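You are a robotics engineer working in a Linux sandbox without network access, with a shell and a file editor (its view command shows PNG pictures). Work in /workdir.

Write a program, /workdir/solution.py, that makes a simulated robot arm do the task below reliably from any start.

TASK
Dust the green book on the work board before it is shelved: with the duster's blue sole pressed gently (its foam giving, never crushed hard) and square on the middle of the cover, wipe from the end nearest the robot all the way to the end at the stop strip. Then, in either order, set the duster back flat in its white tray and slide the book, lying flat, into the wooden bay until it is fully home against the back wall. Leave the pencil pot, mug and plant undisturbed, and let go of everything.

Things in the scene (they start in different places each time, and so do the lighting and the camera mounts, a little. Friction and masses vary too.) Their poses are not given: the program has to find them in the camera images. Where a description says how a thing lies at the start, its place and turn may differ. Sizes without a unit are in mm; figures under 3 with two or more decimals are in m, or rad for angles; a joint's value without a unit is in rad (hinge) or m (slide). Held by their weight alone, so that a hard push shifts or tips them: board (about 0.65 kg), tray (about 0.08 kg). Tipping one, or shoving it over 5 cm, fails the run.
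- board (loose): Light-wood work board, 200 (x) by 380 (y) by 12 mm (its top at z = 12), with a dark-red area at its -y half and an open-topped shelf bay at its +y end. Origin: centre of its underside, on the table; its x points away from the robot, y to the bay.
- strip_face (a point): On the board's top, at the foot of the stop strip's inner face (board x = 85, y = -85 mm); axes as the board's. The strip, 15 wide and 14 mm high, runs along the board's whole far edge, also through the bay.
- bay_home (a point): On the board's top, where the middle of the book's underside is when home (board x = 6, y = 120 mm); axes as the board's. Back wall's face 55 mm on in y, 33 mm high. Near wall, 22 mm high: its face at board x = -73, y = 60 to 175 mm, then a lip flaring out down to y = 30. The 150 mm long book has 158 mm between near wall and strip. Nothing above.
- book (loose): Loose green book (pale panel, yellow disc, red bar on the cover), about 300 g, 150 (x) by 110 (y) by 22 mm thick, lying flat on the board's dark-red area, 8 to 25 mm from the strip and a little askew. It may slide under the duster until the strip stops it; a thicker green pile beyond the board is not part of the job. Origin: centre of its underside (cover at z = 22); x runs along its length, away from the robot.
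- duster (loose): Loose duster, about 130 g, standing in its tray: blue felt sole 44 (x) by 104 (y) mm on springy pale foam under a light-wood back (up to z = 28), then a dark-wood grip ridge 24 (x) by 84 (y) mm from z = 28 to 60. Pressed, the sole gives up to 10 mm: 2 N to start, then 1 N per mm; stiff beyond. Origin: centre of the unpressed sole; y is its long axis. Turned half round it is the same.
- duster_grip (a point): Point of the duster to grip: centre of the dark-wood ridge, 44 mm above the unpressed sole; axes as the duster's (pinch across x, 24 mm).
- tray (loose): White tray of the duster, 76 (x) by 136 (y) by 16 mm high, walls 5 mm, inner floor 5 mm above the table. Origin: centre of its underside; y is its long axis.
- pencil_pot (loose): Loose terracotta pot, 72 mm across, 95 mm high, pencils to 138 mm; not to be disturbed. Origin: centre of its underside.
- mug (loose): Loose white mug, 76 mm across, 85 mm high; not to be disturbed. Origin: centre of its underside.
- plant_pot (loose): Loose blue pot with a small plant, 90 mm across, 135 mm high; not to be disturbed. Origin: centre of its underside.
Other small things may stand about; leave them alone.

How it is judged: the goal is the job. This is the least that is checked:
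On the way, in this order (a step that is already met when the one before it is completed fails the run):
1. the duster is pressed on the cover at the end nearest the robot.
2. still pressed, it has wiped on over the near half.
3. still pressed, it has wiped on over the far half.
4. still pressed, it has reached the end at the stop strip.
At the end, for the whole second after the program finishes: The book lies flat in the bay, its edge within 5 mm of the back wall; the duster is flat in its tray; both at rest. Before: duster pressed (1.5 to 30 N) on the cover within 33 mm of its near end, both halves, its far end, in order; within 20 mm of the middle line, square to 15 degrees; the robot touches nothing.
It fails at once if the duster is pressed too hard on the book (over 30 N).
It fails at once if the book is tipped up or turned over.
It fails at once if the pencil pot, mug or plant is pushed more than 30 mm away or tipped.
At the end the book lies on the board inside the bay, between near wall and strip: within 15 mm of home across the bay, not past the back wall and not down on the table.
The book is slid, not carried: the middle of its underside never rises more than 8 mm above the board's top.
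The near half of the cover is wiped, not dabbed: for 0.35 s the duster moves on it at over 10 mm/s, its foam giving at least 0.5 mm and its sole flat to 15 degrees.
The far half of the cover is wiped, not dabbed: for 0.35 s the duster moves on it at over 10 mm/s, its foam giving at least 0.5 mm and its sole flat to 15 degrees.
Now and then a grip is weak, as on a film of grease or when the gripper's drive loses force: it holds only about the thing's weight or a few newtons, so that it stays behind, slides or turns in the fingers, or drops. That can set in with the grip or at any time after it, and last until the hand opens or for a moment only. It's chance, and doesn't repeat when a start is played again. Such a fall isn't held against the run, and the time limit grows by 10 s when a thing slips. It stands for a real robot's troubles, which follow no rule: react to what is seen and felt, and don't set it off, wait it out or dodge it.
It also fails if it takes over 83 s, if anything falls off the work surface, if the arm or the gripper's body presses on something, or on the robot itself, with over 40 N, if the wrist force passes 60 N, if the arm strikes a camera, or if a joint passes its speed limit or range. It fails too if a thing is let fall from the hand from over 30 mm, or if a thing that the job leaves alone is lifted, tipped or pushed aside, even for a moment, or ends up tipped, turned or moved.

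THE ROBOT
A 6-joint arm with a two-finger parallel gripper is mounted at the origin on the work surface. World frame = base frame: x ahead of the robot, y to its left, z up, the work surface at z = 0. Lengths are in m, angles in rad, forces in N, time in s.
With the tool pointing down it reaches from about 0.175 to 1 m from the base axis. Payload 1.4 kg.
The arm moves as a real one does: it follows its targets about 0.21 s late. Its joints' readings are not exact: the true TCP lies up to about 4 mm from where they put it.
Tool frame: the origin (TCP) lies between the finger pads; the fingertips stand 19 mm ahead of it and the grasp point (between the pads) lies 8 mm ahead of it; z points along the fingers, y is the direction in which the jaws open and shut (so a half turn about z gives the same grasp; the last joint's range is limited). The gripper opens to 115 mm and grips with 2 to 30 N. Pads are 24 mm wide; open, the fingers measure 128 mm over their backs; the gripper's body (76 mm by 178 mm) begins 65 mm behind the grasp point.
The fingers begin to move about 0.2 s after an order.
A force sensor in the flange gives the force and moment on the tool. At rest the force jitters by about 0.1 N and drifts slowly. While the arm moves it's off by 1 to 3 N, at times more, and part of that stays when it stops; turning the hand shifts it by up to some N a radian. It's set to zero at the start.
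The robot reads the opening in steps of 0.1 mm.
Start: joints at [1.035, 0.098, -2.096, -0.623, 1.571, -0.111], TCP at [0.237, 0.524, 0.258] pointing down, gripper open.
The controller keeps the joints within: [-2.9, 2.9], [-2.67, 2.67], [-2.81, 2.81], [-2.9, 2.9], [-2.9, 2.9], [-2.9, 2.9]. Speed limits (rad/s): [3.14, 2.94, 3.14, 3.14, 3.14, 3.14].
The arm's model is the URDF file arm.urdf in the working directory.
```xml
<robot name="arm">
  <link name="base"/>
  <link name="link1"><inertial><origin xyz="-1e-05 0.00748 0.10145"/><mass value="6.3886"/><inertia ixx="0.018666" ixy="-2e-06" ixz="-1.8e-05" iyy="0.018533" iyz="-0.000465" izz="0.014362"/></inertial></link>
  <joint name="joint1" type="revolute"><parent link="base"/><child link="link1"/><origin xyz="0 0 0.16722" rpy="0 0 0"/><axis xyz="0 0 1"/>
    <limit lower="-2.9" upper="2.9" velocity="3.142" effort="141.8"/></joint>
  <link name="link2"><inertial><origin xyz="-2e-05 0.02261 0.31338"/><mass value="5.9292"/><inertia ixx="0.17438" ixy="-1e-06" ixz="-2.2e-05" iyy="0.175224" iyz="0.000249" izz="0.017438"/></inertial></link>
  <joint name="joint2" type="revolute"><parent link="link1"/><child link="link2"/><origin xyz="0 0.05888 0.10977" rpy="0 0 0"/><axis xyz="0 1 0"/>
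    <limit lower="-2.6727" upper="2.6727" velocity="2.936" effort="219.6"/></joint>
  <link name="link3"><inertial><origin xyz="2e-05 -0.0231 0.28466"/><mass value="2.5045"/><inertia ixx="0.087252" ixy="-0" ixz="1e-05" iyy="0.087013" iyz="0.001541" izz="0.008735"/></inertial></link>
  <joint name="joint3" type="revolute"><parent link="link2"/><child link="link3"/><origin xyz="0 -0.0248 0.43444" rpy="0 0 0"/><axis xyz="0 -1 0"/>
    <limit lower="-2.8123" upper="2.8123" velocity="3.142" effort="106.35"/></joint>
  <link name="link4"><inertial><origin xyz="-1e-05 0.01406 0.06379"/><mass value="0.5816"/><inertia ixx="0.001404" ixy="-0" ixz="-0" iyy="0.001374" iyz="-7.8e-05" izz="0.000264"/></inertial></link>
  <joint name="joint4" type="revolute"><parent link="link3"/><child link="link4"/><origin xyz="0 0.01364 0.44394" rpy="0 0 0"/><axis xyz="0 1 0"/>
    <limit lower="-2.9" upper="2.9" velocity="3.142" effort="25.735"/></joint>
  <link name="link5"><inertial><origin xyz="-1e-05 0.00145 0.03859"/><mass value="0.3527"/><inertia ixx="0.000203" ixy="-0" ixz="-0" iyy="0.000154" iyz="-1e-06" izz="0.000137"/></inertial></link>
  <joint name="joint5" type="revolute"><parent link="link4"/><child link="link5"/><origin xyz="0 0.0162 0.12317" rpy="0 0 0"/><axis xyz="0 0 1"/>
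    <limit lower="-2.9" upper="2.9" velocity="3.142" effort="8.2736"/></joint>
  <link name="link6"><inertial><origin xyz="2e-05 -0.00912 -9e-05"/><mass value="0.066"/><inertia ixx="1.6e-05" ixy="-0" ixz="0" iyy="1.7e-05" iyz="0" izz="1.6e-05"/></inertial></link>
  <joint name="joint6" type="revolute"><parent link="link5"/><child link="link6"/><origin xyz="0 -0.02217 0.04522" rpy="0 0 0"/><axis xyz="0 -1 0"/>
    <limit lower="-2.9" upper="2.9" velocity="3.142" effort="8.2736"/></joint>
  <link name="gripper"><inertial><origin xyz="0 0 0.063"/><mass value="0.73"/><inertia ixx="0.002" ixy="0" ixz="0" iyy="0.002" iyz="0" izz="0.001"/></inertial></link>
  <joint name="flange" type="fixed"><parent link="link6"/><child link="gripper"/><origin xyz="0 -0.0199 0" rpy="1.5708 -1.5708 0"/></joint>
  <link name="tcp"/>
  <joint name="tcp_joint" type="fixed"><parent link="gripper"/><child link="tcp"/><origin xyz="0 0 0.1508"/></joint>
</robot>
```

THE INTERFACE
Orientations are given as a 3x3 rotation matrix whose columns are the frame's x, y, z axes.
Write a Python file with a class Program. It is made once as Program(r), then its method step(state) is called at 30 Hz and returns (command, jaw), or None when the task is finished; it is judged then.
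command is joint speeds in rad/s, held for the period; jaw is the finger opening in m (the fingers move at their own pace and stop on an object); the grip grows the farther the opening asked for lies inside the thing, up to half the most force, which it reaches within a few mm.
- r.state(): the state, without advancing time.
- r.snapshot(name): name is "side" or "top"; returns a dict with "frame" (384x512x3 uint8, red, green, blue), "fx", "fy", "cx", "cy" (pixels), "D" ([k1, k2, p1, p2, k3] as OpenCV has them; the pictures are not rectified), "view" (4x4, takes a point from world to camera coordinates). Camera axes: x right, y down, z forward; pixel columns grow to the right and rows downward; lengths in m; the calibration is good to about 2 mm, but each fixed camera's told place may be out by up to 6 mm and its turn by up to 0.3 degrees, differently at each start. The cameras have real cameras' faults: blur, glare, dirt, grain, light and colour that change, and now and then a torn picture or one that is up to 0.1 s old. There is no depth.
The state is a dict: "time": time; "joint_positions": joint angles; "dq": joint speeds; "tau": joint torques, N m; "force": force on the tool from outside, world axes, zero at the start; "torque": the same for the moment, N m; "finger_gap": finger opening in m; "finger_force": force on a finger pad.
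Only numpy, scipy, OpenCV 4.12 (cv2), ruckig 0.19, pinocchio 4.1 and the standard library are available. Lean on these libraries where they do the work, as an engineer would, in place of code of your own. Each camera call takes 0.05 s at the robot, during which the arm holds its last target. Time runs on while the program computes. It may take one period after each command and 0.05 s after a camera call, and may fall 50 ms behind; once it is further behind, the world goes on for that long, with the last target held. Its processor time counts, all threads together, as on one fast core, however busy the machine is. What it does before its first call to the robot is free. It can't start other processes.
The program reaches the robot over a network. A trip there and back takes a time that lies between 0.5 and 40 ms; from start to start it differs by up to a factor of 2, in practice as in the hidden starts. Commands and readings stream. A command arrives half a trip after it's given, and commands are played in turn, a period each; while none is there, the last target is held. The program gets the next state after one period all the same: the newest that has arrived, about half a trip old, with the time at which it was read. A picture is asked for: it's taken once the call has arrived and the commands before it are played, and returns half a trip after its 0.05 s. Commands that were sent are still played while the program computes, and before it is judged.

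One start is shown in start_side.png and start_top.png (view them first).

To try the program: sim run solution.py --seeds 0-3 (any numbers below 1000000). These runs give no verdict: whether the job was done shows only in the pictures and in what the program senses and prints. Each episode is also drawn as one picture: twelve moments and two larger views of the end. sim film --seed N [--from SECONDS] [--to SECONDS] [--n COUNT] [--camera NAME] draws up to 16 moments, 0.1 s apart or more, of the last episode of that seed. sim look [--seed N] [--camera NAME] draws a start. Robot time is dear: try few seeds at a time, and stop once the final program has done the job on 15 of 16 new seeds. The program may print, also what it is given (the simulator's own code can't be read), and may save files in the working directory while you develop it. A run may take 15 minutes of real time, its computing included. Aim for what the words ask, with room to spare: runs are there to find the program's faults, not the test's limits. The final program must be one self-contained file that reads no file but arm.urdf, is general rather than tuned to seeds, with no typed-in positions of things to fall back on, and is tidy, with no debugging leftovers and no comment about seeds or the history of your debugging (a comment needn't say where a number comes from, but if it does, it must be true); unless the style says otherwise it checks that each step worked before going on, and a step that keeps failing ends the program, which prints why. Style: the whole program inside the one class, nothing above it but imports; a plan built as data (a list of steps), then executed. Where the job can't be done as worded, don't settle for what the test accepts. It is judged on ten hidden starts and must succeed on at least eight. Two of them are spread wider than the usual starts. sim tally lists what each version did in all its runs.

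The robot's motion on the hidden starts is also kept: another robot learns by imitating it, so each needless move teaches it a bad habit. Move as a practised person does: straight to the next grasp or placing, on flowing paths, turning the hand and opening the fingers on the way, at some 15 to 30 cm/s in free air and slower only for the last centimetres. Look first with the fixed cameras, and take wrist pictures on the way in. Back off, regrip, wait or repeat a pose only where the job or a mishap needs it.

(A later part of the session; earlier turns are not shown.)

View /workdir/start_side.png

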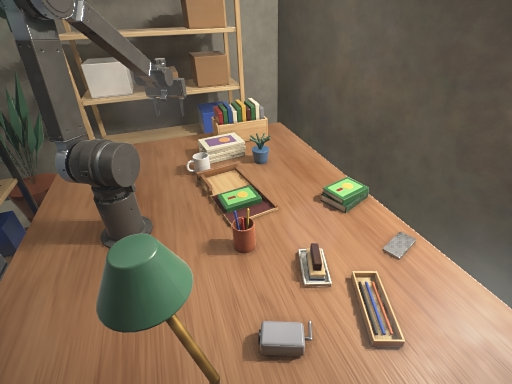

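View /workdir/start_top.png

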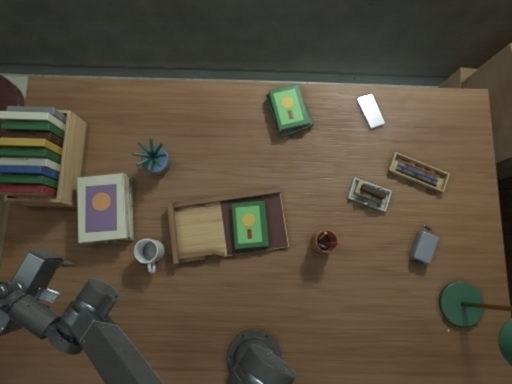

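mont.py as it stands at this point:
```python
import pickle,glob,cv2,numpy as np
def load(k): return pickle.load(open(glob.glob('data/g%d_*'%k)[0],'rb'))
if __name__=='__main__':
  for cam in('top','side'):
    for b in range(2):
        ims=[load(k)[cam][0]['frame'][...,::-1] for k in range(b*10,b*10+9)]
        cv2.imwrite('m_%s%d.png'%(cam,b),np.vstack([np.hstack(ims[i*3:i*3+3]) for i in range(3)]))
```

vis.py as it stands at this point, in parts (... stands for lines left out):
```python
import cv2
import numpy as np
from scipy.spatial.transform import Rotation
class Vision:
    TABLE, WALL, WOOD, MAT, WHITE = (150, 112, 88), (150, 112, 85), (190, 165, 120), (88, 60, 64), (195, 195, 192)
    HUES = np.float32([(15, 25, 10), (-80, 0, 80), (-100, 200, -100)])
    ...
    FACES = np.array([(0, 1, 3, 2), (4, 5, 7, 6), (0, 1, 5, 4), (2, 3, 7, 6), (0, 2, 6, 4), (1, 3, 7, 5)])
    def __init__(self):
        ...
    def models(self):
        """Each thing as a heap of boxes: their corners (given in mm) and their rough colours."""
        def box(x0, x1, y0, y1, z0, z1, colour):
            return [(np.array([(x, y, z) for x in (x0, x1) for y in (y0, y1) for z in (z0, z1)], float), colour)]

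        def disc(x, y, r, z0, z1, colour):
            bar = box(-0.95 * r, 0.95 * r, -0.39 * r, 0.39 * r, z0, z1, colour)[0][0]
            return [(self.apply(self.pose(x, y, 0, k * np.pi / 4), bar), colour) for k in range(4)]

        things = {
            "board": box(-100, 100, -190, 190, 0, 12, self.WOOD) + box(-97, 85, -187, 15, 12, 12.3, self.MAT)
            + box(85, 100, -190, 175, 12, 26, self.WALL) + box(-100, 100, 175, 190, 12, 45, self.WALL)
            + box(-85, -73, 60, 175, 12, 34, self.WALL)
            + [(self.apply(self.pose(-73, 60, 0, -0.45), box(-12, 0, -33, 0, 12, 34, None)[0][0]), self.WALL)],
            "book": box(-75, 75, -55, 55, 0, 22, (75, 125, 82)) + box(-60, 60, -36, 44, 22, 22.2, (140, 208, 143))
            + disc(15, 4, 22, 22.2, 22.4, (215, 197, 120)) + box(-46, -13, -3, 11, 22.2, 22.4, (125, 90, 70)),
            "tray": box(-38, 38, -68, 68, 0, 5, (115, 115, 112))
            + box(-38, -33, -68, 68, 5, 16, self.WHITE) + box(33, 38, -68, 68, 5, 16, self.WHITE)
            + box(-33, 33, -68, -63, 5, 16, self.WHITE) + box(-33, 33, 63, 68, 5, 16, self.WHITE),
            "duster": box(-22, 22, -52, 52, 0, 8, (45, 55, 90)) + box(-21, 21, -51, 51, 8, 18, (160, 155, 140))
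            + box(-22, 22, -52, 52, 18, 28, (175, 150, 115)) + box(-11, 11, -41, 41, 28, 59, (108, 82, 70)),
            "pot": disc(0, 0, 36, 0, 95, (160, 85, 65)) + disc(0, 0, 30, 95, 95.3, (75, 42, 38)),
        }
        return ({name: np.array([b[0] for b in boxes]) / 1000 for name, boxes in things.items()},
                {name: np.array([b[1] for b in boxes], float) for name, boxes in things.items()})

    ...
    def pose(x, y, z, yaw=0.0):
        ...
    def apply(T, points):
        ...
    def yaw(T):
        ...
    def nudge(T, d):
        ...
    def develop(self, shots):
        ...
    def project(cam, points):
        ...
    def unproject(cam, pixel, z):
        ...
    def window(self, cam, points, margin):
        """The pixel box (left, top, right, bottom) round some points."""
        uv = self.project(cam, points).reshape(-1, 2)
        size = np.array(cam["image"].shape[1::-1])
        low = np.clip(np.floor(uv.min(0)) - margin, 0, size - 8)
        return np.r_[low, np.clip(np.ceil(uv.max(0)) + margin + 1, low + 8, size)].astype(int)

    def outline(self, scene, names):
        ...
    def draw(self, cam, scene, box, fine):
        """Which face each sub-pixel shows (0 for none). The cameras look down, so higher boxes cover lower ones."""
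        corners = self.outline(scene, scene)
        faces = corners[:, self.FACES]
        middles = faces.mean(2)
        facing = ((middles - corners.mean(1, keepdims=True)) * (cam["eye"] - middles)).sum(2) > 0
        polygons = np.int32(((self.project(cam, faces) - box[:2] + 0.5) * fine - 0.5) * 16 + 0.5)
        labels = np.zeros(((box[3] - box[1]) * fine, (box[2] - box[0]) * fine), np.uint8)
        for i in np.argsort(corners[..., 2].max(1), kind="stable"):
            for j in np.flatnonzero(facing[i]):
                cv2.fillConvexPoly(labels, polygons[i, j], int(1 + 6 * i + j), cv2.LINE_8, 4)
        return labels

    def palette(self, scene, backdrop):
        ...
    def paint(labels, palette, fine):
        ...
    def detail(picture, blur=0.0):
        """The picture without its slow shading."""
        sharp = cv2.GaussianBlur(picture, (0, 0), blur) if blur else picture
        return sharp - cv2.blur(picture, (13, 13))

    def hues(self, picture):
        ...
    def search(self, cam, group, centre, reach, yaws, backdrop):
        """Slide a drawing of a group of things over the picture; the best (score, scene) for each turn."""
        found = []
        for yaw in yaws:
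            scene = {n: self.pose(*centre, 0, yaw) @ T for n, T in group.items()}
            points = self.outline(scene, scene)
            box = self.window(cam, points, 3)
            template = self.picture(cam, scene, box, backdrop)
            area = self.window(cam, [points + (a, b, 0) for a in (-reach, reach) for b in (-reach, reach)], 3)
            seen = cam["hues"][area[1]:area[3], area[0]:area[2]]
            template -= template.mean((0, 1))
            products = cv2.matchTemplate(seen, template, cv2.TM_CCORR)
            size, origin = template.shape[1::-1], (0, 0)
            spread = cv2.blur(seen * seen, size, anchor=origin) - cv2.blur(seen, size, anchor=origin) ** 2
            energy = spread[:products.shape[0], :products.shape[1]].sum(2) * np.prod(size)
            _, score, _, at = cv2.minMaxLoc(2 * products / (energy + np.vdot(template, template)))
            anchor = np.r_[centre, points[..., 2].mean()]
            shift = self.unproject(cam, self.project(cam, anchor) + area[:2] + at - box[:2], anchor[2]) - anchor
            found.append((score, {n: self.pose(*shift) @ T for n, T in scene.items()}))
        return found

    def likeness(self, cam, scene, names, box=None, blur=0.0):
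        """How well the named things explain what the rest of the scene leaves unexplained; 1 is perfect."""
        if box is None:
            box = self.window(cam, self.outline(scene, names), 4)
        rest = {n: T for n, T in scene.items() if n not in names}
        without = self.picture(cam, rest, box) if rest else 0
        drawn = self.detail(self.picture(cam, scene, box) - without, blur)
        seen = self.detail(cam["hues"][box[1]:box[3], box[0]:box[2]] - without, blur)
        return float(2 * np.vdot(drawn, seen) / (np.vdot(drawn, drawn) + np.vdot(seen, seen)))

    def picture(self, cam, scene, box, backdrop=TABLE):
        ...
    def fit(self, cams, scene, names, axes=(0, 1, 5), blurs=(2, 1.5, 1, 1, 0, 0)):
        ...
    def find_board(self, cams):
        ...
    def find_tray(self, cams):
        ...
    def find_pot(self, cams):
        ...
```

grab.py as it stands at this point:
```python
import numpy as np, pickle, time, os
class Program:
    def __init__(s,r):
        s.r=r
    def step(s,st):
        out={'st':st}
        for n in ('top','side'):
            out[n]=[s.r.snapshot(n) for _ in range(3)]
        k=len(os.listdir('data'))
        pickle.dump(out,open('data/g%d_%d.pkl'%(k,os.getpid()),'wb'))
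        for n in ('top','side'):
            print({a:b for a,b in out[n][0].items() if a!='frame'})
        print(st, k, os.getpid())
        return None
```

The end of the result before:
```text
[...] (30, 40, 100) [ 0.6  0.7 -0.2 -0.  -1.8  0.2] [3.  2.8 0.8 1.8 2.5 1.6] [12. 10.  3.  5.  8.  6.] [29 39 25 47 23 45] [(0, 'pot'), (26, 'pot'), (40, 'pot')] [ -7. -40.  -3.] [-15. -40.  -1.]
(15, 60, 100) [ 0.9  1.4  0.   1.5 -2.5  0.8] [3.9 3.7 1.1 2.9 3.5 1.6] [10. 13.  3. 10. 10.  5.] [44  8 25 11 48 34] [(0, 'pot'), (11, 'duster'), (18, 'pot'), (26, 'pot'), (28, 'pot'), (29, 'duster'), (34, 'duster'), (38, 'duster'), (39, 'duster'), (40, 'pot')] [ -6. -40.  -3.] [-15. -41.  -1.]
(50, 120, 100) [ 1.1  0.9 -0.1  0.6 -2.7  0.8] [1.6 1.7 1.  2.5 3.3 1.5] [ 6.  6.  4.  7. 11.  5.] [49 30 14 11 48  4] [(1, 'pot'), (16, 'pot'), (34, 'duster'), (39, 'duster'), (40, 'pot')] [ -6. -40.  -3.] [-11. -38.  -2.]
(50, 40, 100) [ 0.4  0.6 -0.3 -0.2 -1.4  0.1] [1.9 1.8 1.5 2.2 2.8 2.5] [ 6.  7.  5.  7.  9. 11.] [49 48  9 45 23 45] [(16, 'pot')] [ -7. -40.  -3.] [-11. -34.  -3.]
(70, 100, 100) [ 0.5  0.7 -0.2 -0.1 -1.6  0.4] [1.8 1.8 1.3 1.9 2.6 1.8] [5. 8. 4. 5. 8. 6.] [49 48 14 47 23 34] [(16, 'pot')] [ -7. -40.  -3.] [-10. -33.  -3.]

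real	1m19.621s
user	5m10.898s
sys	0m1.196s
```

```bash
cd /workdir; cat > solution.py <<'E'
import cv2
import numpy as np
import pinocchio as pin
from ruckig import ControlInterface, InputParameter, OutputParameter, Result, Ruckig


class Program:
    """Dusts the green book, sets the duster back in its tray and slides the book into the bay.

    Things are found by matching drawings of them to the two fixed cameras' pictures; heights and
    contacts are felt with the wrist sensor. A hand pose is (x, y, z, turn, tilt x, tilt y) of the
    grasp point. Whatever takes time is a generator that yields once per control period.
    """

    class Mishap(Exception):
        """A step did not work."""

    PERIOD = 1 / 30
    TRIES = 4
    FREE, LADEN, WIPE, SLIDE = 0.30, 0.24, 0.09, 0.11    # speeds, m/s
    PRESS = 6.0                                          # force on the cover, N
    BOARD_TOP, COVER, TRAY_FLOOR = 0.012, 0.034, 0.005   # heights above the table
    GRIP_HEIGHT = 0.044                                  # of the duster's grip above its sole
    FINGERTIP = 0.011                                    # ahead of the grasp point
    MARGIN = 0.014                                       # kept between the hand and the pencil pot

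    # Ways to hold the duster's ridge: the hand's turn on it, the width pinched, the opening beforehand.
    GRIPS = ((np.pi / 2, 0.024, 0.060), (0.0, 0.084, 0.115))
    # The hand as boxes (low and high corner) in tool axes from the grasp point: fingers, body, bracket.
    HAND = (((-0.014, -0.066, -0.065), (0.014, 0.066, 0.011)),
            ((-0.038, -0.089, -0.150), (0.038, 0.089, -0.065)),
            ((-0.060, -0.025, -0.120), (0.0, 0.025, -0.060)))
    DOWN = np.diag([1.0, -1.0, -1.0])

    TABLE, MAT = (150, 112, 88), (88, 60, 64)
    # Log colour to brightness, blue against red and green against both: shadows hardly show in it.
    HUES = np.float32([(18, 30, 12), (-80, 0, 80), (-100, 200, -100)])
    FACES = np.array([(0, 1, 3, 2), (4, 5, 7, 6), (0, 1, 5, 4), (2, 3, 7, 6), (0, 2, 6, 4), (1, 3, 7, 5)])

    def __init__(self, r):
        cv2.setNumThreads(1)
        self.r = r
        self.arm = pin.buildModelFromUrdf("arm.urdf")
        self.arm_data = self.arm.createData()
        self.tcp = self.arm.getFrameId("tcp")
        self.corners, self.colours = self.models()
        self.scene = {}                  # name: 4x4 pose
        self.camera_fix = {"top": np.eye(4), "side": np.eye(4)}
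        self.grip = None                 # (the duster's pose in the hand, the width pinched) while it is held
        self.aim = np.zeros(2)           # learnt from a miss at the tray
        self.forces = []
        self.q = self.goal = None
        self.jaw = 0.115
        # Each step: its name, what it does, and what puts things right before it is tried again.
        plan = [
            ("look at the table", self.survey, None),
            ("pick up the duster", self.pick_duster, self.refind_duster),
            ("wipe the cover", self.wipe_cover, self.regain_duster),
            ("set the duster in its tray", self.return_duster, self.regain_duster),
            ("slide the book home", self.shelve_book, self.refind_book),
            ("check the duster", self.check_duster, self.reseat_duster),
        ]
        self.work = self.execute(plan)

    # ---------------------------------------------------------------- running the plan

    def step(self, state):
        self.state = state
        self.forces = self.forces[-29:] + [np.asarray(state["force"])]
        self.hand = self.forward(state["joint_positions"])
        if self.q is None:
            self.q = np.array(state["joint_positions"])
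            self.goal = self.hand_pose(self.hand)
        try:
            next(self.work)
        except StopIteration:
            return None
        speeds = (self.inverse(self.frame(self.goal), self.q) - self.q) / self.PERIOD
        speeds /= max(1.0, np.abs(speeds).max() / 2.2)
        self.q = self.q + speeds * self.PERIOD
        return speeds, self.jaw

    def execute(self, plan):
        for name, action, remedy in plan:
            for attempt in range(self.TRIES):
                try:
                    if attempt and remedy:
                        yield from remedy()
                    yield from action()
                    break
                except self.Mishap as why:
                    print(f"{self.state['time']:.1f} s, {name}: {why}")
            else:
                print(f"Giving up: could not {name} in {self.TRIES} tries.")
                return
        print(f"Done at {self.state['time']:.1f} s.")

    # ---------------------------------------------------------------- the steps

    def survey(self):
        yield
        cams = self.look()
        found = {**self.find_board(cams), **self.find_tray(cams)}
        views = [dict(found), {}]
        for pair in (("board", "book"), ("tray", "duster")):
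            views[0].update(self.fit(cams[:1], {n: found[n] for n in pair}, pair))
            views[1].update(self.fit(cams[1:], {n: views[0][n] for n in pair}, pair))
        self.scene = self.reconcile(cams, views)
        self.scene.update(self.find_pot(cams))
        for names in (["book"], ["board"], ["tray", "duster"], ["pot"]):
            if max(self.likeness(cam, self.scene, names, blur=1.0) for cam in cams) < 0.25:
                self.camera_fix = {name: np.eye(4) for name in self.camera_fix}
                raise self.Mishap(f"the {names[0]} is not to be seen")

    def pick_duster(self):
        """Pinch the ridge across its width, or end to end if the hand would come too near the pencils."""
        duster = self.scene["duster"]
        options = []
        for turn, width, opening in self.GRIPS:
            ridge = duster @ self.pose(0, 0, self.GRIP_HEIGHT, turn)
            ridge[:3, :3] = ridge[:3, :3] @ self.DOWN
            options += [(pose, width, opening) for pose in self.both_ways(ridge)]
        grasp, width, self.jaw = self.first_clear(options, lambda option: self.clearance([option[0]]))
        path = self.hop(grasp, rise=0.0 if self.goal[2] > 0.17 else 0.06, over=grasp[2] + 0.075, carried=None)
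        base = self.steady_force()
        if (yield from self.travel(path, self.FREE, 0.012, 0.07, lambda: self.forces[-1][2] - base[2] > 10)):
            raise self.Mishap("the fingers came down on something")
        yield from self.wait(0.1)
        self.jaw = width - 0.012
        yield from self.wait(0.3)
        yield from self.wait(1.5, lambda: self.state["finger_gap"] < width + 0.002 and self.state["finger_force"] > 8)
        if abs(self.state["finger_gap"] - width) > 0.004:
            raise self.Mishap("the fingers missed the ridge")
        self.grip = np.linalg.inv(self.frame(grasp)) @ duster, self.state["finger_gap"]

    def wipe_cover(self):
        book, board = self.scene["book"], self.scene["board"]
        start = self.carrying(book @ self.pose(-0.056, 0, 0.022))
        # The book may slide to the strip, so the stroke ends by the strip, not where the book's end is now.
        stroke = 0.085 - 0.019 - self.apply(np.linalg.inv(board) @ book, (-0.056, 0, 0))[0]
        offset = yield from self.set_down(start, 2.5)
        if abs(offset) > 0.0065:
            raise self.Mishap(f"the duster met the cover {offset * 1000:+.0f} mm off its height")
        base = self.unloaded
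        start[2] += offset - 0.003
        heading = np.r_[book[:3, 0], 0, 0, 0]
        self.goal = start.copy()
        yield from self.wait(0.15)
        loads = []
        for along in self.profile(stroke, self.WIPE, halt=self.slipped):
            loads.append(self.steady_force(3)[2] - base[2])
            start[2] += np.clip((loads[-1] - self.PRESS) * 0.00005, -0.0003, 0.0005)
            self.goal = start + heading * along
            yield
        yield from self.wait(0.2)
        self.scene["book"] = book
        if self.slipped() or min(loads[4:], default=0) < 2.0:
            raise self.Mishap("the duster did not stay pressed on the cover")

    def return_duster(self):
        seat = self.pose(*self.aim, 0) @ self.scene["tray"] @ self.pose(0, 0, self.TRAY_FLOOR)
        offset = yield from self.set_down(self.carrying(seat), 2.0)
        yield from self.release()
        self.scene["duster"] = seat
        if offset > 0.005:
            yield from self.refind_duster()
            if not self.duster_seated():
                miss = self.scene["duster"][:2, 3] - self.scene["tray"][:2, 3]
                self.aim = np.clip(self.aim - miss / 2, -0.008, 0.008)
                raise self.Mishap("the duster caught on the tray's rim")
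        self.update_book()

    def shelve_book(self):
        """Push on the book's spine with both fingers spread, which squares it, until the wall is felt."""
        board = self.scene["board"]
        book = np.linalg.inv(board) @ self.scene["book"]
        x, y = book[:2, 3]
        reach = 0.055 + 0.011
        height = self.BOARD_TOP + 0.008 + self.FINGERTIP

        def behind(x, y, lean):
            T = board @ self.pose(x, y - reach, height)
            T[:3, :3] = T[:3, :3] @ pin.utils.rotate("x", -lean) @ pin.utils.rotate("z", np.pi / 2) @ self.DOWN
            return T

        lead = 0.016 + 0.045 * abs(book[1, 0])
        options = [(pose, lean) for lean in (0, 0.2, 0.4) for pose in self.both_ways(behind(x, y - lead, lean))]
        start, lean = self.first_clear(options, lambda option: self.clearance([option[0]]))
        lined_up = max(y + 2.2 * abs(0.007 - x), y + 0.02)
        stations = [np.r_[behind(*at, lean)[:3, 3], start[3:]] for at in ((x, y), (0.007, lined_up), (0.007, 0.120 + 0.016))]
        base = self.steady_force()
        path = self.hop(start, rise=0.05, over=0.1, carried=None)
        spread_at = self.goal[2] + 0.025

        def approach():
            if self.goal[2] > spread_at:
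                self.jaw = 0.08
            return self.forces[-1][2] - base[2] > 10

        if (yield from self.travel(path, self.FREE, 0.012, 0.08, approach)):
            raise self.Mishap("the fingers came down on the book")
        ahead = board[:3, 1]

        def to_go():
            return (stations[-1][:3] - self.hand[:3, 3]) @ ahead - 0.016

        def resisted():
            rise = (np.median(self.forces[-16:-4], 0) - self.steady_force(2)) @ ahead
            return rise > (2.0 if to_go() < 0.016 else 6.0)

        felt = yield from self.travel(self.route(stations, 0.01), self.SLIDE, 0.028, 0.018, resisted)
        short = to_go()
        back = self.goal - np.r_[0.03 * ahead, 0, 0, 0]
        yield from self.travel(self.route([back, back + (0, 0, 0.09, 0, 0, 0)], 0.02), self.LADEN)
        yield from self.wait(0.2)
        if felt and short > 0.016:
            raise self.Mishap(f"the book stuck {short * 1000:.0f} mm short of the wall")

    def check_duster(self):
        yield
        self.locate_duster(self.scene["duster"][:2, 3])
        if not self.duster_seated():
            raise self.Mishap("the duster is not flat in its tray")

    # ---------------------------------------------------------------- putting things right

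    def refind_duster(self):
        """Let go, move the hand out of both cameras' way and find the duster."""
        near = self.hand[:2, 3].copy()
        if self.goal[2] > 0.19:
            near = self.scene["duster"][:2, 3]
        yield from self.release()
        aside = np.r_[near[0], near[1] + 0.18, 0.2, self.goal[3], 0, 0]
        yield from self.travel(self.route([np.r_[self.goal[:2], 0.2, self.goal[3:]], aside], 0.05), self.FREE)
        yield from self.wait(0.25)
        self.locate_duster(near)

    def regain_duster(self):
        yield from self.refind_duster()
        yield from self.pick_duster()

    def reseat_duster(self):
        if not self.duster_seated():
            yield from self.pick_duster()
            yield from self.return_duster()
            yield from self.refind_duster()

    def refind_book(self):
        aside = np.r_[self.scene["tray"][:2, 3], 0.2, self.goal[3], 0, 0]
        yield from self.travel(self.route([np.r_[self.goal[:2], 0.2, self.goal[3:]], aside], 0.05), self.FREE)
        yield from self.wait(0.25)
        self.update_book()

    # ---------------------------------------------------------------- handling the duster

    def slipped(self):
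        return self.grip is not None and abs(self.state["finger_gap"] - self.grip[1]) > 0.003

    def carrying(self, duster):
        """The hand pose that gives the held duster this pose or its half-turned twin."""
        return self.both_ways(duster @ np.linalg.inv(self.grip[0]))[0]

    def set_down(self, pose, force):
        """Carry the duster to a pose and lower it until it bears; how far above that pose it touched."""
        path = self.hop(pose - (0, 0, 0.011, 0, 0, 0), rise=0.03, over=self.COVER + self.GRIP_HEIGHT + 0.028, carried=self.grip[0])
        touch = []

        def bearing():
            height = self.hand[2, 3] - pose[2]
            if np.linalg.norm(self.hand[:2, 3] - pose[:2]) < 0.01 and not touch:
                self.unloaded = np.median(self.forces[-12:-3], 0)
                if self.steady_force(2)[2] - self.unloaded[2] > force:
                    touch.append(height)
            return bool(touch) or self.slipped()

        yield from self.travel(path, self.LADEN, 0.019, 0.025, bearing)
        yield from self.wait(0.3, bearing)
        if self.slipped():
            raise self.Mishap("the duster slipped out of the fingers")
        if not touch:
            raise self.Mishap("the duster met nothing")
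        self.goal[2] = pose[2] + touch[0]
        return touch[0]

    def release(self):
        if self.grip is not None:
            self.jaw = min(self.grip[1] + 0.03, 0.115)
            self.grip = None
            yield from self.wait(0.8, lambda: self.state["finger_gap"] > self.jaw - 0.02)

    def duster_seated(self):
        T = np.linalg.inv(self.scene["tray"]) @ self.scene["duster"]
        sole = self.apply(T, self.corners["duster"][0])
        return np.all(np.abs(sole[:, :2]) < (0.037, 0.067)) and T[2, 2] > np.cos(0.15)

    # ---------------------------------------------------------------- poses and motion

    @staticmethod
    def pose(x, y, z, yaw=0.0):
        c, s = np.cos(yaw), np.sin(yaw)
        return np.array([[c, -s, 0, x], [s, c, 0, y], [0, 0, 1, z], [0, 0, 0, 1.0]])

    @staticmethod
    def apply(T, points):
        return np.asarray(points) @ T[:3, :3].T + T[:3, 3]

    @staticmethod
    def yaw(T):
        return np.arctan2(T[1, 0] - T[0, 1], T[0, 0] + T[1, 1])

    @staticmethod
    def nudge(T, d):
        """T shifted by d[:3] and turned about its own origin by d[3:], both in world axes."""
        moved = T.copy()
        moved[:3, :3] = pin.exp3(np.asarray(d[3:], float)) @ T[:3, :3]
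        moved[:3, 3] += d[:3]
        return moved

    def frame(self, pose):
        T = self.pose(*pose[:4])
        T[:3, :3] = T[:3, :3] @ pin.exp3(np.array([pose[4], pose[5], 0.0])) @ self.DOWN
        return T

    def hand_pose(self, T):
        R = T[:3, :3] @ self.DOWN
        turn = self.yaw(R)
        return np.r_[T[:3, 3], turn, pin.log3(pin.utils.rotate("z", -turn) @ R)[:2]]

    def both_ways(self, T):
        """The hand poses, half turns apart, that grip alike and that the last joint reaches; the nearest first."""
        pose = self.hand_pose(T)
        swing = np.arctan2(pose[1], pose[0]) - np.arctan2(self.goal[1], self.goal[0])
        options = []
        for k in range(-3, 4):
            turn = pose[3] + k * np.pi
            wrist = self.q[5] + swing - (turn - self.goal[3])
            if abs(wrist) < 2.6:
                options.append((abs(wrist - self.q[5]), np.r_[pose[:3], turn, pose[4:] * (-1) ** k]))
        return [pose for _, pose in sorted(options, key=lambda option: option[0])]

    def forward(self, q):
        pin.framesForwardKinematics(self.arm, self.arm_data, np.asarray(q, float))
        return self.arm_data.oMf[self.tcp].homogeneous @ self.pose(0, 0, 0.008)

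    def inverse(self, T, q):
        target = pin.SE3(T @ self.pose(0, 0, -0.008))
        for _ in range(3):
            self.forward(q)
            error = pin.log6(self.arm_data.oMf[self.tcp].actInv(target)).vector
            J = pin.computeFrameJacobian(self.arm, self.arm_data, q, self.tcp)
            q = np.clip(q + np.linalg.solve(J.T @ J + 1e-6 * np.eye(6), J.T @ error),
                        self.arm.lowerPositionLimit + 0.05, self.arm.upperPositionLimit - 0.05)
        return q

    def clearance(self, poses, carried=None):
        """The least distance between the pencil pot and the hand, with what it carries, over some poses."""
        ring = np.array([(np.cos(a), np.sin(a)) for a in np.linspace(0, 2 * np.pi, 20, endpoint=False)])
        shell = np.vstack([np.c_[ring * radius, np.full(20, z)] for radius, z in
                           ((0.036, 0.03), (0.036, 0.065), (0.036, 0.095), (0.028, 0.118), (0.031, 0.138), (0.015, 0.138))])
        boxes = list(self.HAND)
        if carried is not None:
            points = self.apply(carried, self.corners["duster"].reshape(-1, 3))
            boxes.append((points.min(0), points.max(0)))
        low, high = np.array(boxes).transpose(1, 0, 2)[:, :, None]
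        points = np.vstack([self.apply(np.linalg.inv(self.frame(p)) @ self.scene["pot"], shell) for p in poses])
        return np.linalg.norm(np.maximum(np.maximum(low - points, points - high), 0), axis=2).min()

    def first_clear(self, options, clearance):
        """The first option that keeps the margin from the pot, else the one that comes nearest to it."""
        room = []
        for option in options:
            room.append(clearance(option))
            if room[-1] >= self.MARGIN:
                return option
        return options[int(np.argmax(np.round(room, 3)))]

    def route(self, poses, rounding):
        """A dense path from the present goal through some poses, its corners rounded."""
        poses = [self.goal, *poses]
        t = np.linspace(0, 1, 12)[:, None]
        path = [poses[0]]
        for i, corner in enumerate(poses[1:-1], 1):
            ends = []
            for j in (i - 1, i + 1):
                share = 0.75 if j in (0, len(poses) - 1) else 0.5
                leg = poses[j] - corner
                ends.append(corner + leg * min(share, rounding / (np.linalg.norm(leg[:3]) + 1e-9)))
            path.extend((1 - t) ** 2 * ends[0] + 2 * t * (1 - t) * corner + t ** 2 * ends[1])
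        return self.resample(np.array(path + [poses[-1]]), 120)

    def arc(self, path):
        steps = np.diff(path, axis=0) * (1, 1, 1, 0.14, 0.14, 0.14)
        return np.r_[0, np.cumsum(np.linalg.norm(steps, axis=1) + 1e-9)]

    def resample(self, path, count):
        arc = self.arc(path)
        return np.transpose([np.interp(np.linspace(0, arc[-1], count), arc, column) for column in path.T])

    def hop(self, pose, rise, over, carried):
        """Up, across and down onto a pose, turning on the way; no higher than the pencil pot makes needful."""
        def path(extra):
            up = np.r_[self.goal[:2], max(self.goal[2] + rise, over + extra), self.goal[3:]]
            down = np.r_[pose[:2], over + extra, pose[3:]]
            return self.route([up, down, pose] if up[2] > self.goal[2] else [down, pose], 0.035 if rise else 0.07)

        return path(self.first_clear((0.0, 0.03, 0.06, 0.1, 0.14), lambda extra: self.clearance(path(extra)[::3], carried)))

    def profile(self, length, speed, last=0.0, creep=0.0, halt=None):
        """Jerk-limited progress along a length, the last part at a creep; brakes once halt() is true."""
        otg, now, then = Ruckig(1, self.PERIOD), InputParameter(1), OutputParameter(1)
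        now.max_acceleration, now.max_jerk = [0.9], [8.0]
        self.halted = False
        stages = [(length - last, speed, creep), (length, creep, 0.0)] if 0 < last < length else [(length, creep or speed, 0.0)]
        for end, limit, final in stages:
            now.target_position, now.max_velocity, now.target_velocity = [end], [limit * 1.001], [final]
            result = Result.Working
            while result == Result.Working:
                if not self.halted and halt and halt():
                    self.halted = True
                    now.control_interface, now.target_velocity, now.max_jerk = ControlInterface.Velocity, [0.0], [30.0]
                result = otg.update(now, then)
                then.pass_to_input(now)
                yield min(then.new_position[0], length)
            if self.halted:
                return

    def travel(self, path, speed, last=0.0, creep=0.0, halt=None):
        """Follow a path; true if it was halted."""
        arc = self.arc(path)
        for along in self.profile(arc[-1], speed, last, creep, halt):
            self.goal = np.array([np.interp(along, arc, column) for column in path.T])
            yield
        return self.halted

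    def wait(self, seconds, until=None):
        for _ in range(round(seconds / self.PERIOD)):
            if until and until():
                return
            yield

    def steady_force(self, count=5):
        return np.mean(self.forces[-count:], 0)

    # ---------------------------------------------------------------- finding things

    def find_board(self, cams):
        """The book and the board under it; the board tells the book from the green pile."""
        top, turns = cams[0], np.radians(np.arange(-42, 43, 7))
        books = [self.best(self.search(top, {"book": self.pose(0, 0, self.BOARD_TOP)}, (x, y), 0.16, turns, self.MAT))
                 for x in (0.38, 0.66) for y in (-0.14, 0.14)]
        options = []
        for _, scene in self.distinct(books, "book", 2):
            book = self.fit([top], scene, ["book"], blurs=(1.5, 1.0, 0))["book"]
            scenes = [{"board": book @ self.pose(0.006, y, -self.BOARD_TOP, turn), "book": book}
                      for y in np.arange(0.01, 0.145, 0.008) for turn in (-0.06, 0, 0.06)]
            box = self.window(top, self.outline(scenes[len(scenes) // 2], ["board"]), 5)
            scene = max(scenes, key=lambda s: self.likeness(top, s, ["board"], box, 1.5))
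            options.append((sum(self.likeness(cam, scene, ["board"], blur=2.0) for cam in cams), scene))
        return self.best(options)[1]

    def find_tray(self, cams):
        group = {"tray": np.eye(4), "duster": self.pose(0, 0, self.TRAY_FLOOR)}
        found = [hit for x in (0.37, 0.65) for y in (-0.5, -0.22)
                 for hit in self.search(cams[0], group, (x, y), 0.15, np.radians(np.arange(-90, 90, 10)), self.TABLE)]
        return self.best([(sum(self.likeness(cam, s, s, blur=1.0) for cam in cams), s)
                          for _, s in self.distinct(found, "tray", 5)])[1]

    def find_pot(self, cams):
        options = []
        for cam in cams:
            found = [hit for x in np.arange(0.27, 0.8, 0.12) for y in np.arange(-0.57, -0.05, 0.12)
                     for hit in self.search(cam, {"pot": np.eye(4)}, (x, y), 0.065, [0], self.TABLE)]
            for _, scene in self.distinct(found, "pot", 3):
                scene = self.fit(cams, scene, ["pot"], axes=(0, 1), blurs=(2, 1.5, 1), recolour=False)
                options.append((sum(self.likeness(c, scene, scene, blur=1.0) for c in cams), scene))
        return self.best(options)[1]

    def reconcile(self, cams, views):
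        """Each camera's told place is a little out. Move both as little as makes them agree; the scene they share."""
        def drift(cam, point):
            ray = point - cam["eye"]
            slide = (np.eye(3) - np.outer(ray / ray[2], (0, 0, 1)))[:2]
            return slide @ np.hstack([0.003 * np.eye(3), -0.0018 * pin.skew(ray)])

        rows, gaps = [], []
        for name, noise in (("book", 0.001), ("board", 0.003), ("tray", 0.0025), ("duster", 0.0025)):
            a, b = (view[name][:3, 3] for view in views)
            if np.linalg.norm(b - a) < 0.025:
                rows.append(np.hstack([drift(cams[0], a), -drift(cams[1], b)]) / noise)
                gaps.append((b - a)[:2] / noise)
        if not rows:
            raise self.Mishap("the cameras disagree")
        J = np.vstack(rows)
        errors = np.linalg.solve(J.T @ J + np.eye(12), J.T @ np.concatenate(gaps)).reshape(2, 6)
        scene = {name: self.pose(*drift(cams[0], T[:3, 3]) @ errors[0], 0) @ T for name, T in views[0].items()}
        for cam, error in zip(cams, errors):
            mount = self.pose(*cam["eye"])
            fix = mount @ np.linalg.inv(self.nudge(mount, error * np.repeat([0.003, 0.0018], 3)))
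            self.camera_fix[cam["name"]] = fix
            cam["P"], cam["eye"] = cam["P"] @ fix, cam["eye"] + 0.003 * error[:3]
        return scene

    def update_book(self):
        """Find the book again on its board, from above."""
        cams = self.look(["top"])
        board, book = self.scene["board"], self.scene["book"]
        turns = self.yaw(board) + np.radians([-12, -6, 0, 6, 12])
        book = self.best(self.search(cams[0], {"book": self.pose(0, 0, self.BOARD_TOP)}, board[:2, 3], 0.14, turns, self.MAT))[1]["book"]
        scene = self.fit(cams, {"board": board, "book": book}, ["board", "book"], blurs=(1.5, 1, 0, 0))
        if self.likeness(cams[0], scene, ["book"], blur=1.0) > 0.3:
            self.scene.update(scene)

    def locate_duster(self, near):
        cams = self.look()
        self.scene = self.fit(cams, self.scene, ["tray", "duster"], blurs=(1, 1, 0, 0))

    @staticmethod
    def best(found):
        return max(found, key=lambda hit: hit[0])

    @staticmethod
    def distinct(found, name, count):
        """The best few hits that lie in different places."""
        kept = []
        for hit in sorted(found, key=lambda hit: -hit[0]):
            if all(np.linalg.norm(hit[1][name][:2, 3] - other[1][name][:2, 3]) > 0.04 for other in kept):
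                kept.append(hit)
        return kept[:count]

    # ---------------------------------------------------------------- pictures and drawings

    def models(self):
        """Each thing as a heap of boxes: their corners (given in mm) and their rough colours."""
        def box(x0, x1, y0, y1, z0, z1, colour, at=np.eye(4)):
            return [(self.apply(at, [(x, y, z) for x in (x0, x1) for y in (y0, y1) for z in (z0, z1)]), colour)]

        def disc(x, y, r, z0, z1, colour):
            return [box(-0.95 * r, 0.95 * r, -0.39 * r, 0.39 * r, z0, z1, colour, self.pose(x, y, 0, k * np.pi / 4))[0]
                    for k in range(4)]

        wall, white = (150, 112, 85), (195, 195, 192)
        things = {
            "board": box(-100, 100, -190, 190, 0, 12, (190, 165, 120)) + box(-97, 85, -187, 15, 12, 12.3, self.MAT)
            + box(85, 100, -190, 175, 12, 26, wall) + box(-100, 100, 175, 190, 12, 45, wall)
            + box(-85, -73, 60, 175, 12, 34, wall) + box(-12, 0, -33, 0, 12, 34, wall, self.pose(-73, 60, 0, -0.45)),
            "book": box(-75, 75, -55, 55, 0, 22, (75, 125, 82)) + box(-60, 60, -36, 44, 22, 22.2, (140, 208, 143))
            + disc(15, 4, 22, 22.2, 22.4, (215, 197, 120)) + box(-46, -13, -3, 11, 22.2, 22.4, (125, 90, 70)),
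            "tray": box(-38, 38, -68, 68, 0, 5, (115, 115, 112))
            + box(-38, -33, -68, 68, 5, 16, white) + box(33, 38, -68, 68, 5, 16, white)
            + box(-33, 33, -68, -63, 5, 16, white) + box(-33, 33, 63, 68, 5, 16, white),
            "duster": box(-22, 22, -52, 52, 0, 8, (45, 55, 90)) + box(-21, 21, -51, 51, 8, 18, (160, 155, 140))
            + box(-22, 22, -52, 52, 18, 28, (175, 150, 115)) + box(-11, 11, -41, 41, 28, 59, (108, 82, 70)),
            "pot": disc(0, 0, 36, 0, 95, (165, 92, 72)) + disc(0, 0, 30, 95, 95.3, (80, 48, 45)),
        }
        return ({name: np.array([b[0] for b in boxes]) / 1000 for name, boxes in things.items()},
                {name: np.array([b[1] for b in boxes], float) for name, boxes in things.items()})

    def look(self, names=("top", "side")):
        return [self.develop(name, [self.r.snapshot(name) for _ in range(3)]) for name in names]

    def develop(self, name, shots):
        """The median of three pictures (against tears and grain), undistorted and roughly colour-balanced."""
        shot = shots[0]
        K = np.array([[shot["fx"], 0, shot["cx"]], [0, shot["fy"], shot["cy"]], [0, 0, 1]])
        a, b, c = (np.float32(s["frame"]) * np.float32(120 / s["frame"][::4, ::4].mean()) for s in shots)
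        image = np.maximum(np.minimum(a, b), np.minimum(np.maximum(a, b), c))
        if np.any(shot["D"]):
            image = cv2.undistort(image, K, np.asarray(shot["D"]))
        view = np.asarray(shot["view"]) @ self.camera_fix[name]
        cam = {"name": name, "P": K @ view[:3], "eye": np.linalg.inv(view)[:3, 3]}
        grid = [(x, y, 0) for x in np.linspace(0.3, 0.7, 12) for y in np.linspace(-0.45, 0.25, 20)]
        u, v = np.int32(self.project(cam, grid)).T
        table = np.median(image[v, u], 0)
        image *= np.float32(np.sqrt(self.TABLE / table * np.sum(self.TABLE) / table.sum()))
        return {**cam, "image": image, "hues": self.hues(image)}

    def hues(self, picture):
        return cv2.transform(cv2.log(picture + 20), self.HUES)

    @staticmethod
    def detail(picture, blur):
        """The picture without its slow shading."""
        return (cv2.GaussianBlur(picture, (0, 0), blur) if blur else picture) - cv2.blur(picture, (13, 13))

    @staticmethod
    def project(cam, points):
        h = np.asarray(points) @ cam["P"][:, :3].T + cam["P"][:, 3]
        return h[..., :2] / h[..., 2:]

    @staticmethod
    def unproject(cam, pixel, z):
        ray = np.linalg.solve(cam["P"][:, :3], [*pixel, 1.0])
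        return cam["eye"] + ray * (z - cam["eye"][2]) / ray[2]

    def window(self, cam, points, margin):
        """The pixel box (left, top, right, bottom) round some points."""
        uv = self.project(cam, points).reshape(-1, 2)
        size = np.array(cam["image"].shape[1::-1])
        low = np.clip(np.floor(uv.min(0)) - margin, 0, size - 8)
        return np.r_[low, np.clip(np.ceil(uv.max(0)) + margin + 1, low + 8, size)].astype(int)

    @staticmethod
    def crop(picture, box):
        return picture[box[1]:box[3], box[0]:box[2]]

    def outline(self, scene, names):
        return np.concatenate([self.apply(scene[name], self.corners[name]) for name in names])

    def draw(self, cam, scene, box, fine):
        """Which face each sub-pixel shows (0 for none). The cameras look down, so higher boxes cover lower ones."""
        corners = self.outline(scene, scene)
        faces = corners[:, self.FACES]
        middles = faces.mean(2)
        facing = ((middles - corners.mean(1, keepdims=True)) * (cam["eye"] - middles)).sum(2) > 0
        polygons = np.int32(((self.project(cam, faces) - box[:2] + 0.5) * fine - 0.5) * 16 + 0.5)
        labels = np.zeros(((box[3] - box[1]) * fine, (box[2] - box[0]) * fine), np.uint8)
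        for i in np.argsort(corners[..., 2].max(1), kind="stable"):
            for j in np.flatnonzero(facing[i]):
                cv2.fillConvexPoly(labels, polygons[i, j], int(1 + 6 * i + j), cv2.LINE_8, 4)
        return labels

    def palette(self, scene, backdrop):
        """A colour for each face, brighter the more it faces up."""
        palette = np.zeros((256, 3), np.float32)
        colours = [backdrop]
        for name, T in scene.items():
            light = 0.7 + 0.3 * np.maximum(np.outer(T[2, :3], (-1, 1)).ravel(), 0)
            colours.extend((self.colours[name][:, None] * light[:, None]).reshape(-1, 3))
        palette[:len(colours)] = colours
        return palette

    @staticmethod
    def paint(labels, palette, fine):
        picture = cv2.LUT(cv2.merge([labels] * 3), np.uint8(np.clip(palette / 1.5 + 0.5, 0, 255))[None])
        picture = cv2.resize(picture, None, fx=1 / fine, fy=1 / fine, interpolation=cv2.INTER_AREA)
        return cv2.GaussianBlur(np.float32(picture) * 1.5, (0, 0), 0.65)

    def drawing(self, cam, scene, box, backdrop=TABLE):
        return self.hues(self.paint(self.draw(cam, scene, box, 2), self.palette(scene, backdrop), 2))

    def search(self, cam, group, centre, reach, turns, backdrop):
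        """Slide a drawing of a group of things over the picture; the best (score, scene) for each turn."""
        found = []
        for turn in turns:
            scene = {name: self.pose(*centre, 0, turn) @ T for name, T in group.items()}
            points = self.outline(scene, scene)
            box = self.window(cam, points, 3)
            template = self.drawing(cam, scene, box, backdrop)
            template -= template.mean((0, 1))
            area = self.window(cam, [points + (a, b, 0) for a in (-reach, reach) for b in (-reach, reach)], 3)
            seen, size = self.crop(cam["hues"], area), template.shape[1::-1]
            products = cv2.matchTemplate(seen, template, cv2.TM_CCORR)
            spread = cv2.blur(seen * seen, size, anchor=(0, 0)) - cv2.blur(seen, size, anchor=(0, 0)) ** 2
            energy = spread[:products.shape[0], :products.shape[1]].sum(2) * np.prod(size)
            _, score, _, at = cv2.minMaxLoc(2 * products / (energy + np.vdot(template, template)))
            anchor = np.r_[centre, points[..., 2].mean()]
            shift = self.unproject(cam, self.project(cam, anchor) + area[:2] + at - box[:2], anchor[2]) - anchor
            found.append((score, {name: self.pose(*shift) @ T for name, T in scene.items()}))
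        return found

    def likeness(self, cam, scene, names, box=None, blur=0.0):
        """How well the named things explain what the rest of the scene leaves unexplained; 1 is perfect."""
        if box is None:
            box = self.window(cam, self.outline(scene, names), 4)
        rest = {name: T for name, T in scene.items() if name not in names}
        without = self.drawing(cam, rest, box) if rest else 0
        drawn = self.detail(self.drawing(cam, scene, box) - without, blur)
        seen = self.detail(self.crop(cam["hues"], box) - without, blur)
        return float(2 * np.vdot(drawn, seen) / (np.vdot(drawn, drawn) + np.vdot(seen, seen)))

    def fit(self, cams, scene, names, axes=(0, 1, 5), blurs=(2, 1.5, 1, 1, 0, 0), recolour=True):
        """Robust Gauss-Newton on the named things' poses; in the last rounds the faces take the colours seen."""
        scene, fine = dict(scene), 3
        probes = [(name, np.eye(6)[axis] * (0.0015 if axis < 3 else 0.015 if name == "board" else 0.03))
                  for name in names for axis in axes]
        boxes = [self.window(cam, self.outline(scene, names), 6) for cam in cams]
        palettes = [self.palette(scene, self.TABLE) for _ in cams]
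        for turn, blur in enumerate(blurs):
            rows, errors = [], []
            for cam, box, palette in zip(cams, boxes, palettes):
                def render(scene):
                    return self.hues(self.paint(self.draw(cam, scene, box, fine), palette, fine))

                seen, labels = self.crop(cam["image"], box), self.draw(cam, scene, box, fine)
                face = labels[1::fine, 1::fine].ravel()
                if turn == 0:
                    palette *= np.median(seen.reshape(-1, 3) / palette[face], 0)
                if recolour and turn >= len(blurs) - 3:
                    miss = (seen - self.paint(labels, palette, fine)).reshape(-1, 3)
                    count = np.bincount(face, minlength=256) + 6
                    palette += np.transpose([np.bincount(face, miss[:, c], 256) / count for c in range(3)])
                error = self.detail(self.crop(cam["hues"], box) - render(scene), blur)
                size = np.linalg.norm(error, axis=2, keepdims=True)
                weight = 1 / np.sqrt(1 + (size / (5 * np.median(size) + 5)) ** 2)
                slopes = [render({**scene, name: self.nudge(scene[name], d)}) - render({**scene, name: self.nudge(scene[name], -d)})
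                          for name, d in probes]
                rows.append([(self.detail(slope, blur) * weight / 2).ravel() for slope in slopes])
                errors.append((error * weight).ravel())
            J = np.hstack(rows)
            steps = np.linalg.solve(J @ J.T + 5 * np.eye(len(J)), J @ np.concatenate(errors))
            for (name, d), amount in zip(probes, np.clip(1.6 * steps, -6, 6)):
                scene[name] = self.nudge(scene[name], amount * d)
        return scene
E
cat > mkdev.py <<'E'
import sys
s=open('solution.py').read().replace('class Program:','class Base:')
s+='''
import pickle,os
class Program(Base):
    def __init__(s,r):
        super().__init__(r); s.log=[]; s.shots=[]; s.notes=[]
    def develop(s,name,shots):
        s.shots.append((s.state['time'],name,shots,dict(s.scene),dict(s.camera_fix))); return super().develop(name,shots)
    def where(s):
        g=s.work;n=[]
        while g is not None and getattr(g,'gi_frame',None): n.append(g.gi_code.co_name); g=g.gi_yieldfrom
        return '/'.join(n[1:])
    def step(s,st):
        s.sabotage(st)
        out=super().step(st)
        s.log.append(dict(st,goal=s.goal.copy(),hand=s.hand.copy(),jaw=s.jaw,where=s.where(),q=s.q.copy()))
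        if out is None or len(s.log)%300==0:
            tag='%d'%(abs(s.shots[0][2][0]['view'][0,3])*1e7)
            pickle.dump(dict(log=s.log,shots=s.shots,scene=s.scene,fix=s.camera_fix),open('logs/%s.pkl'%tag,'wb'))
            if out is None: print('LOG',tag)
        return s.tamper(out) if out else out
    def sabotage(s,st): pass
    def tamper(s,out): return out
'''
if len(sys.argv)>1: s+=open(sys.argv[1]).read()
open('dev.py','w').write(s)
E
mkdir -p logs; python3 mkdev.py
cat > off.py <<'E'
from mont import load
from solution import *
import time,pickle
from multiprocessing import Pool
res=pickle.load(open('res.pkl','rb'))
class R:
    def __init__(s,k): s.d=load(k);s.i=0
    def snapshot(s,n): s.i+=1;return s.d[n][s.i%3]
def run(k):
    r=R(k);P=Program(r);P.step(r.d['st']);t=time.process_time();P.step(r.d['st']);t=time.process_time()-t
    cams=P.look()
    return k,round(t,2),P.jaw,[round(P.likeness(c,P.scene,n,blur=1),2) for n in(['book'],['board'],['tray','duster'],['pot']) for c in cams],[round(1000*np.linalg.norm(P.scene[n][:2,3]-T[:2,3])) for n,T in {**res[k][0],**res[k][2]}.items()]
for r in Pool(4).imap(run,range(50)):print(*r)
E
OMP_NUM_THREADS=1 python3 off.py
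```

```text
0.0 s, look at the table: the pot is not to be seen
0.0 s, look at the table: the board is not to be seen
0.0 s, look at the table: the pot is not to be seen
0.0 s, look at the table: the pot is not to be seen
0 0.82 0.115 [0.7, 0.83, 0.19, 0.3, 0.79, 0.73, 0.14, 0.21] [1, 3, 2, 2, 6]
1 0.82 0.115 [0.7, 0.75, 0.33, 0.39, 0.71, 0.65, 0.07, 0.19] [5, 5, 5, 6, 16]
2 0.89 0.06 [0.81, 0.47, 0.37, 0.12, 0.85, 0.74, 0.2, 0.38] [21, 1, 2, 1, 4]
3 0.82 0.06 [0.78, 0.73, 0.42, 0.3, 0.77, 0.77, 0.26, 0.43] [1, 1, 1, 1, 7]
4 0.84 0.06 [0.79, 0.67, 0.35, 0.18, 0.75, 0.24, 0.36, 0.33] [5, 3, 4, 3, 4]
5 0.83 0.06 [0.75, 0.76, 0.35, 0.28, 0.7, 0.42, 0.32, 0.2] [3, 2, 3, 2, 7]
6 0.83 0.06 [0.84, 0.87, 0.47, 0.52, 0.8, 0.79, 0.29, 0.22] [4, 3, 3, 3, 4]
7 0.81 0.115 [0.72, 0.87, 0.37, 0.42, 0.77, 0.82, 0.23, 0.43] [5, 5, 5, 5, 8]
8 0.8 0.06 [0.86, 0.93, 0.39, 0.54, 0.76, 0.42, 0.41, 0.19] [2, 1, 1, 1, 1]
9 0.82 0.06 [0.77, 0.85, 0.27, 0.45, 0.82, 0.81, 0.38, 0.58] [4, 3, 2, 2, 1]
10 0.84 0.06 [0.81, 0.85, 0.45, 0.46, 0.77, 0.82, 0.29, 0.38] [2, 3, 2, 2, 5]
11 0.86 0.06 [0.56, 0.96, 0.2, 0.63, 0.49, 0.85, 0.45, 0.24] [4, 4, 3, 5, 6]
12 0.84 0.06 [0.83, 0.93, 0.48, 0.64, 0.78, 0.83, 0.4, 0.17] [2, 1, 1, 2, 2]
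13 0.84 0.06 [0.76, 0.65, 0.36, 0.24, 0.79, 0.56, 0.41, 0.28] [3, 3, 3, 4, 5]
14 0.88 0.115 [0.65, 0.87, 0.24, 0.51, 0.56, 0.82, 0.62, 0.46] [1, 2, 1, 2, 3]
15 0.83 0.06 [0.7, 0.92, 0.28, 0.59, 0.72, 0.7, 0.63, 0.3] [2, 1, 0, 0, 1]
16 0.82 0.06 [0.83, 0.75, 0.51, 0.28, 0.79, 0.78, 0.22, 0.54] [4, 4, 5, 5, 7]
17 0.77 0.06 [0.81, 0.92, 0.42, 0.71, 0.76, 0.87, 0.51, 0.31] [4, 3, 3, 3, 3]
18 0.77 0.06 [0.76, 0.88, 0.4, 0.59, 0.72, 0.85, 0.26, 0.36] [2, 1, 1, 2, 4]
19 0.86 0.115 [0.76, 0.94, 0.36, 0.71, 0.69, 0.86, 0.57, 0.35] [3, 2, 3, 3, 4]
20 0.75 0.06 [0.76, 0.78, 0.37, 0.3, 0.8, 0.64, 0.38, 0.36] [3, 2, 2, 2, 3]
21 0.83 0.06 [0.72, 0.92, 0.36, 0.57, 0.66, 0.82, 0.47, 0.31] [2, 3, 3, 4, 1]
22 0.81 0.06 [0.88, 0.83, 0.46, 0.37, 0.79, 0.77, 0.48, 0.22] [1, 2, 1, 2, 2]
23 0.86 0.115 [0.72, 0.85, 0.35, 0.34, 0.76, 0.58, 0.38, 0.62] [6, 5, 4, 4, 3]
24 0.8 0.115 [0.79, 0.62, 0.38, 0.15, 0.79, 0.82, 0.22, 0.61] [4, 5, 5, 5, 7]
25 0.81 0.06 [0.81, 0.81, 0.26, 0.34, 0.62, 0.49, 0.52, 0.34] [3, 3, 4, 4, 2]
26 0.83 0.06 [0.86, 0.87, 0.46, 0.44, 0.75, 0.77, 0.24, 0.32] [4, 3, 3, 4, 8]
27 0.83 0.06 [0.75, 0.87, 0.26, 0.43, 0.8, 0.81, 0.43, 0.49] [9, 4, 5, 5, 5]
28 0.83 0.06 [0.73, 0.48, 0.29, 0.03, 0.79, 0.62, 0.21, 0.39] [2, 2, 1, 2, 5]
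29 0.82 0.115 [0.75, 0.94, 0.32, 0.66, 0.61, 0.73, 0.66, 0.3] [2, 1, 1, 1, 2]
30 0.83 0.06 [0.82, 0.95, 0.43, 0.56, 0.74, 0.91, 0.4, 0.52] [1, 4, 3, 3, 3]
31 0.86 0.115 [0.82, 0.79, 0.39, 0.45, 0.77, 0.71, 0.24, 0.32] [6, 4, 5, 5, 5]
32 0.87 0.06 [0.77, 0.72, 0.31, 0.19, 0.78, 0.63, 0.22, 0.37] [8, 2, 2, 2, 9]
33 0.86 0.06 [0.79, 0.87, 0.4, 0.41, 0.86, 0.84, 0.3, 0.51] [1, 1, 1, 2, 1]
34 0.83 0.06 [0.73, 0.88, 0.35, 0.5, 0.61, 0.73, 0.39, 0.26] [3, 2, 3, 3, 2]
35 0.89 0.115 [0.78, 0.72, 0.36, 0.42, 0.64, 0.82, 0.28, 0.39] [2, 2, 2, 2, 3]
36 0.85 0.06 [0.8, 0.81, 0.32, 0.41, 0.78, 0.73, 0.49, 0.25] [2, 3, 2, 2, 2]
37 0.87 0.06 [0.81, 0.82, 0.42, 0.44, 0.8, 0.62, 0.32, 0.3] [2, 2, 2, 3, 4]
38 0.83 0.115 [0.85, 0.91, 0.35, 0.66, 0.61, 0.77, 0.6, 0.3] [6, 3, 3, 2, 1]
39 0.85 0.115 [0.57, 0.93, 0.16, 0.64, 0.58, 0.55, 0.56, 0.55] [2, 3, 5, 4, 4]
40 0.87 0.115 [0.74, 0.78, 0.38, 0.37, 0.79, 0.79, 0.28, 0.43] [6, 7, 6, 6, 6]
41 0.84 0.06 [0.55, 0.89, 0.18, 0.5, 0.77, 0.78, 0.5, 0.36] [2, 2, 2, 2, 3]
42 0.84 0.115 [0.77, 0.89, 0.36, 0.46, 0.64, 0.36, 0.44, 0.29] [4, 4, 3, 4, 4]
43 0.84 0.06 [0.81, 0.88, 0.43, 0.62, 0.79, 0.81, 0.25, 0.41] [5, 5, 5, 6, 4]
44 0.78 0.06 [0.77, 0.84, 0.43, 0.55, 0.78, 0.79, 0.42, 0.4] [7, 6, 6, 6, 4]
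45 0.84 0.115 [0.67, 0.56, 0.23, 0.17, 0.7, 0.31, 0.31, 0.35] [1, 3, 2, 2, 8]
46 0.82 0.115 [0.79, 0.81, 0.45, 0.55, 0.74, 0.75, 0.29, 0.61] [3, 4, 4, 3, 4]
47 0.84 0.06 [0.74, 0.58, 0.33, 0.13, 0.73, 0.52, 0.48, 0.3] [3, 2, 2, 3, 6]
48 0.84 0.115 [0.79, 0.37, 0.26, 0.02, 0.62, 0.49, 0.25, 0.17] [12, 4, 4, 5, 5]
49 0.84 0.06 [0.74, 0.75, 0.31, 0.41, 0.84, 0.78, 0.35, 0.6] [1, 3, 3, 3, 7]
```

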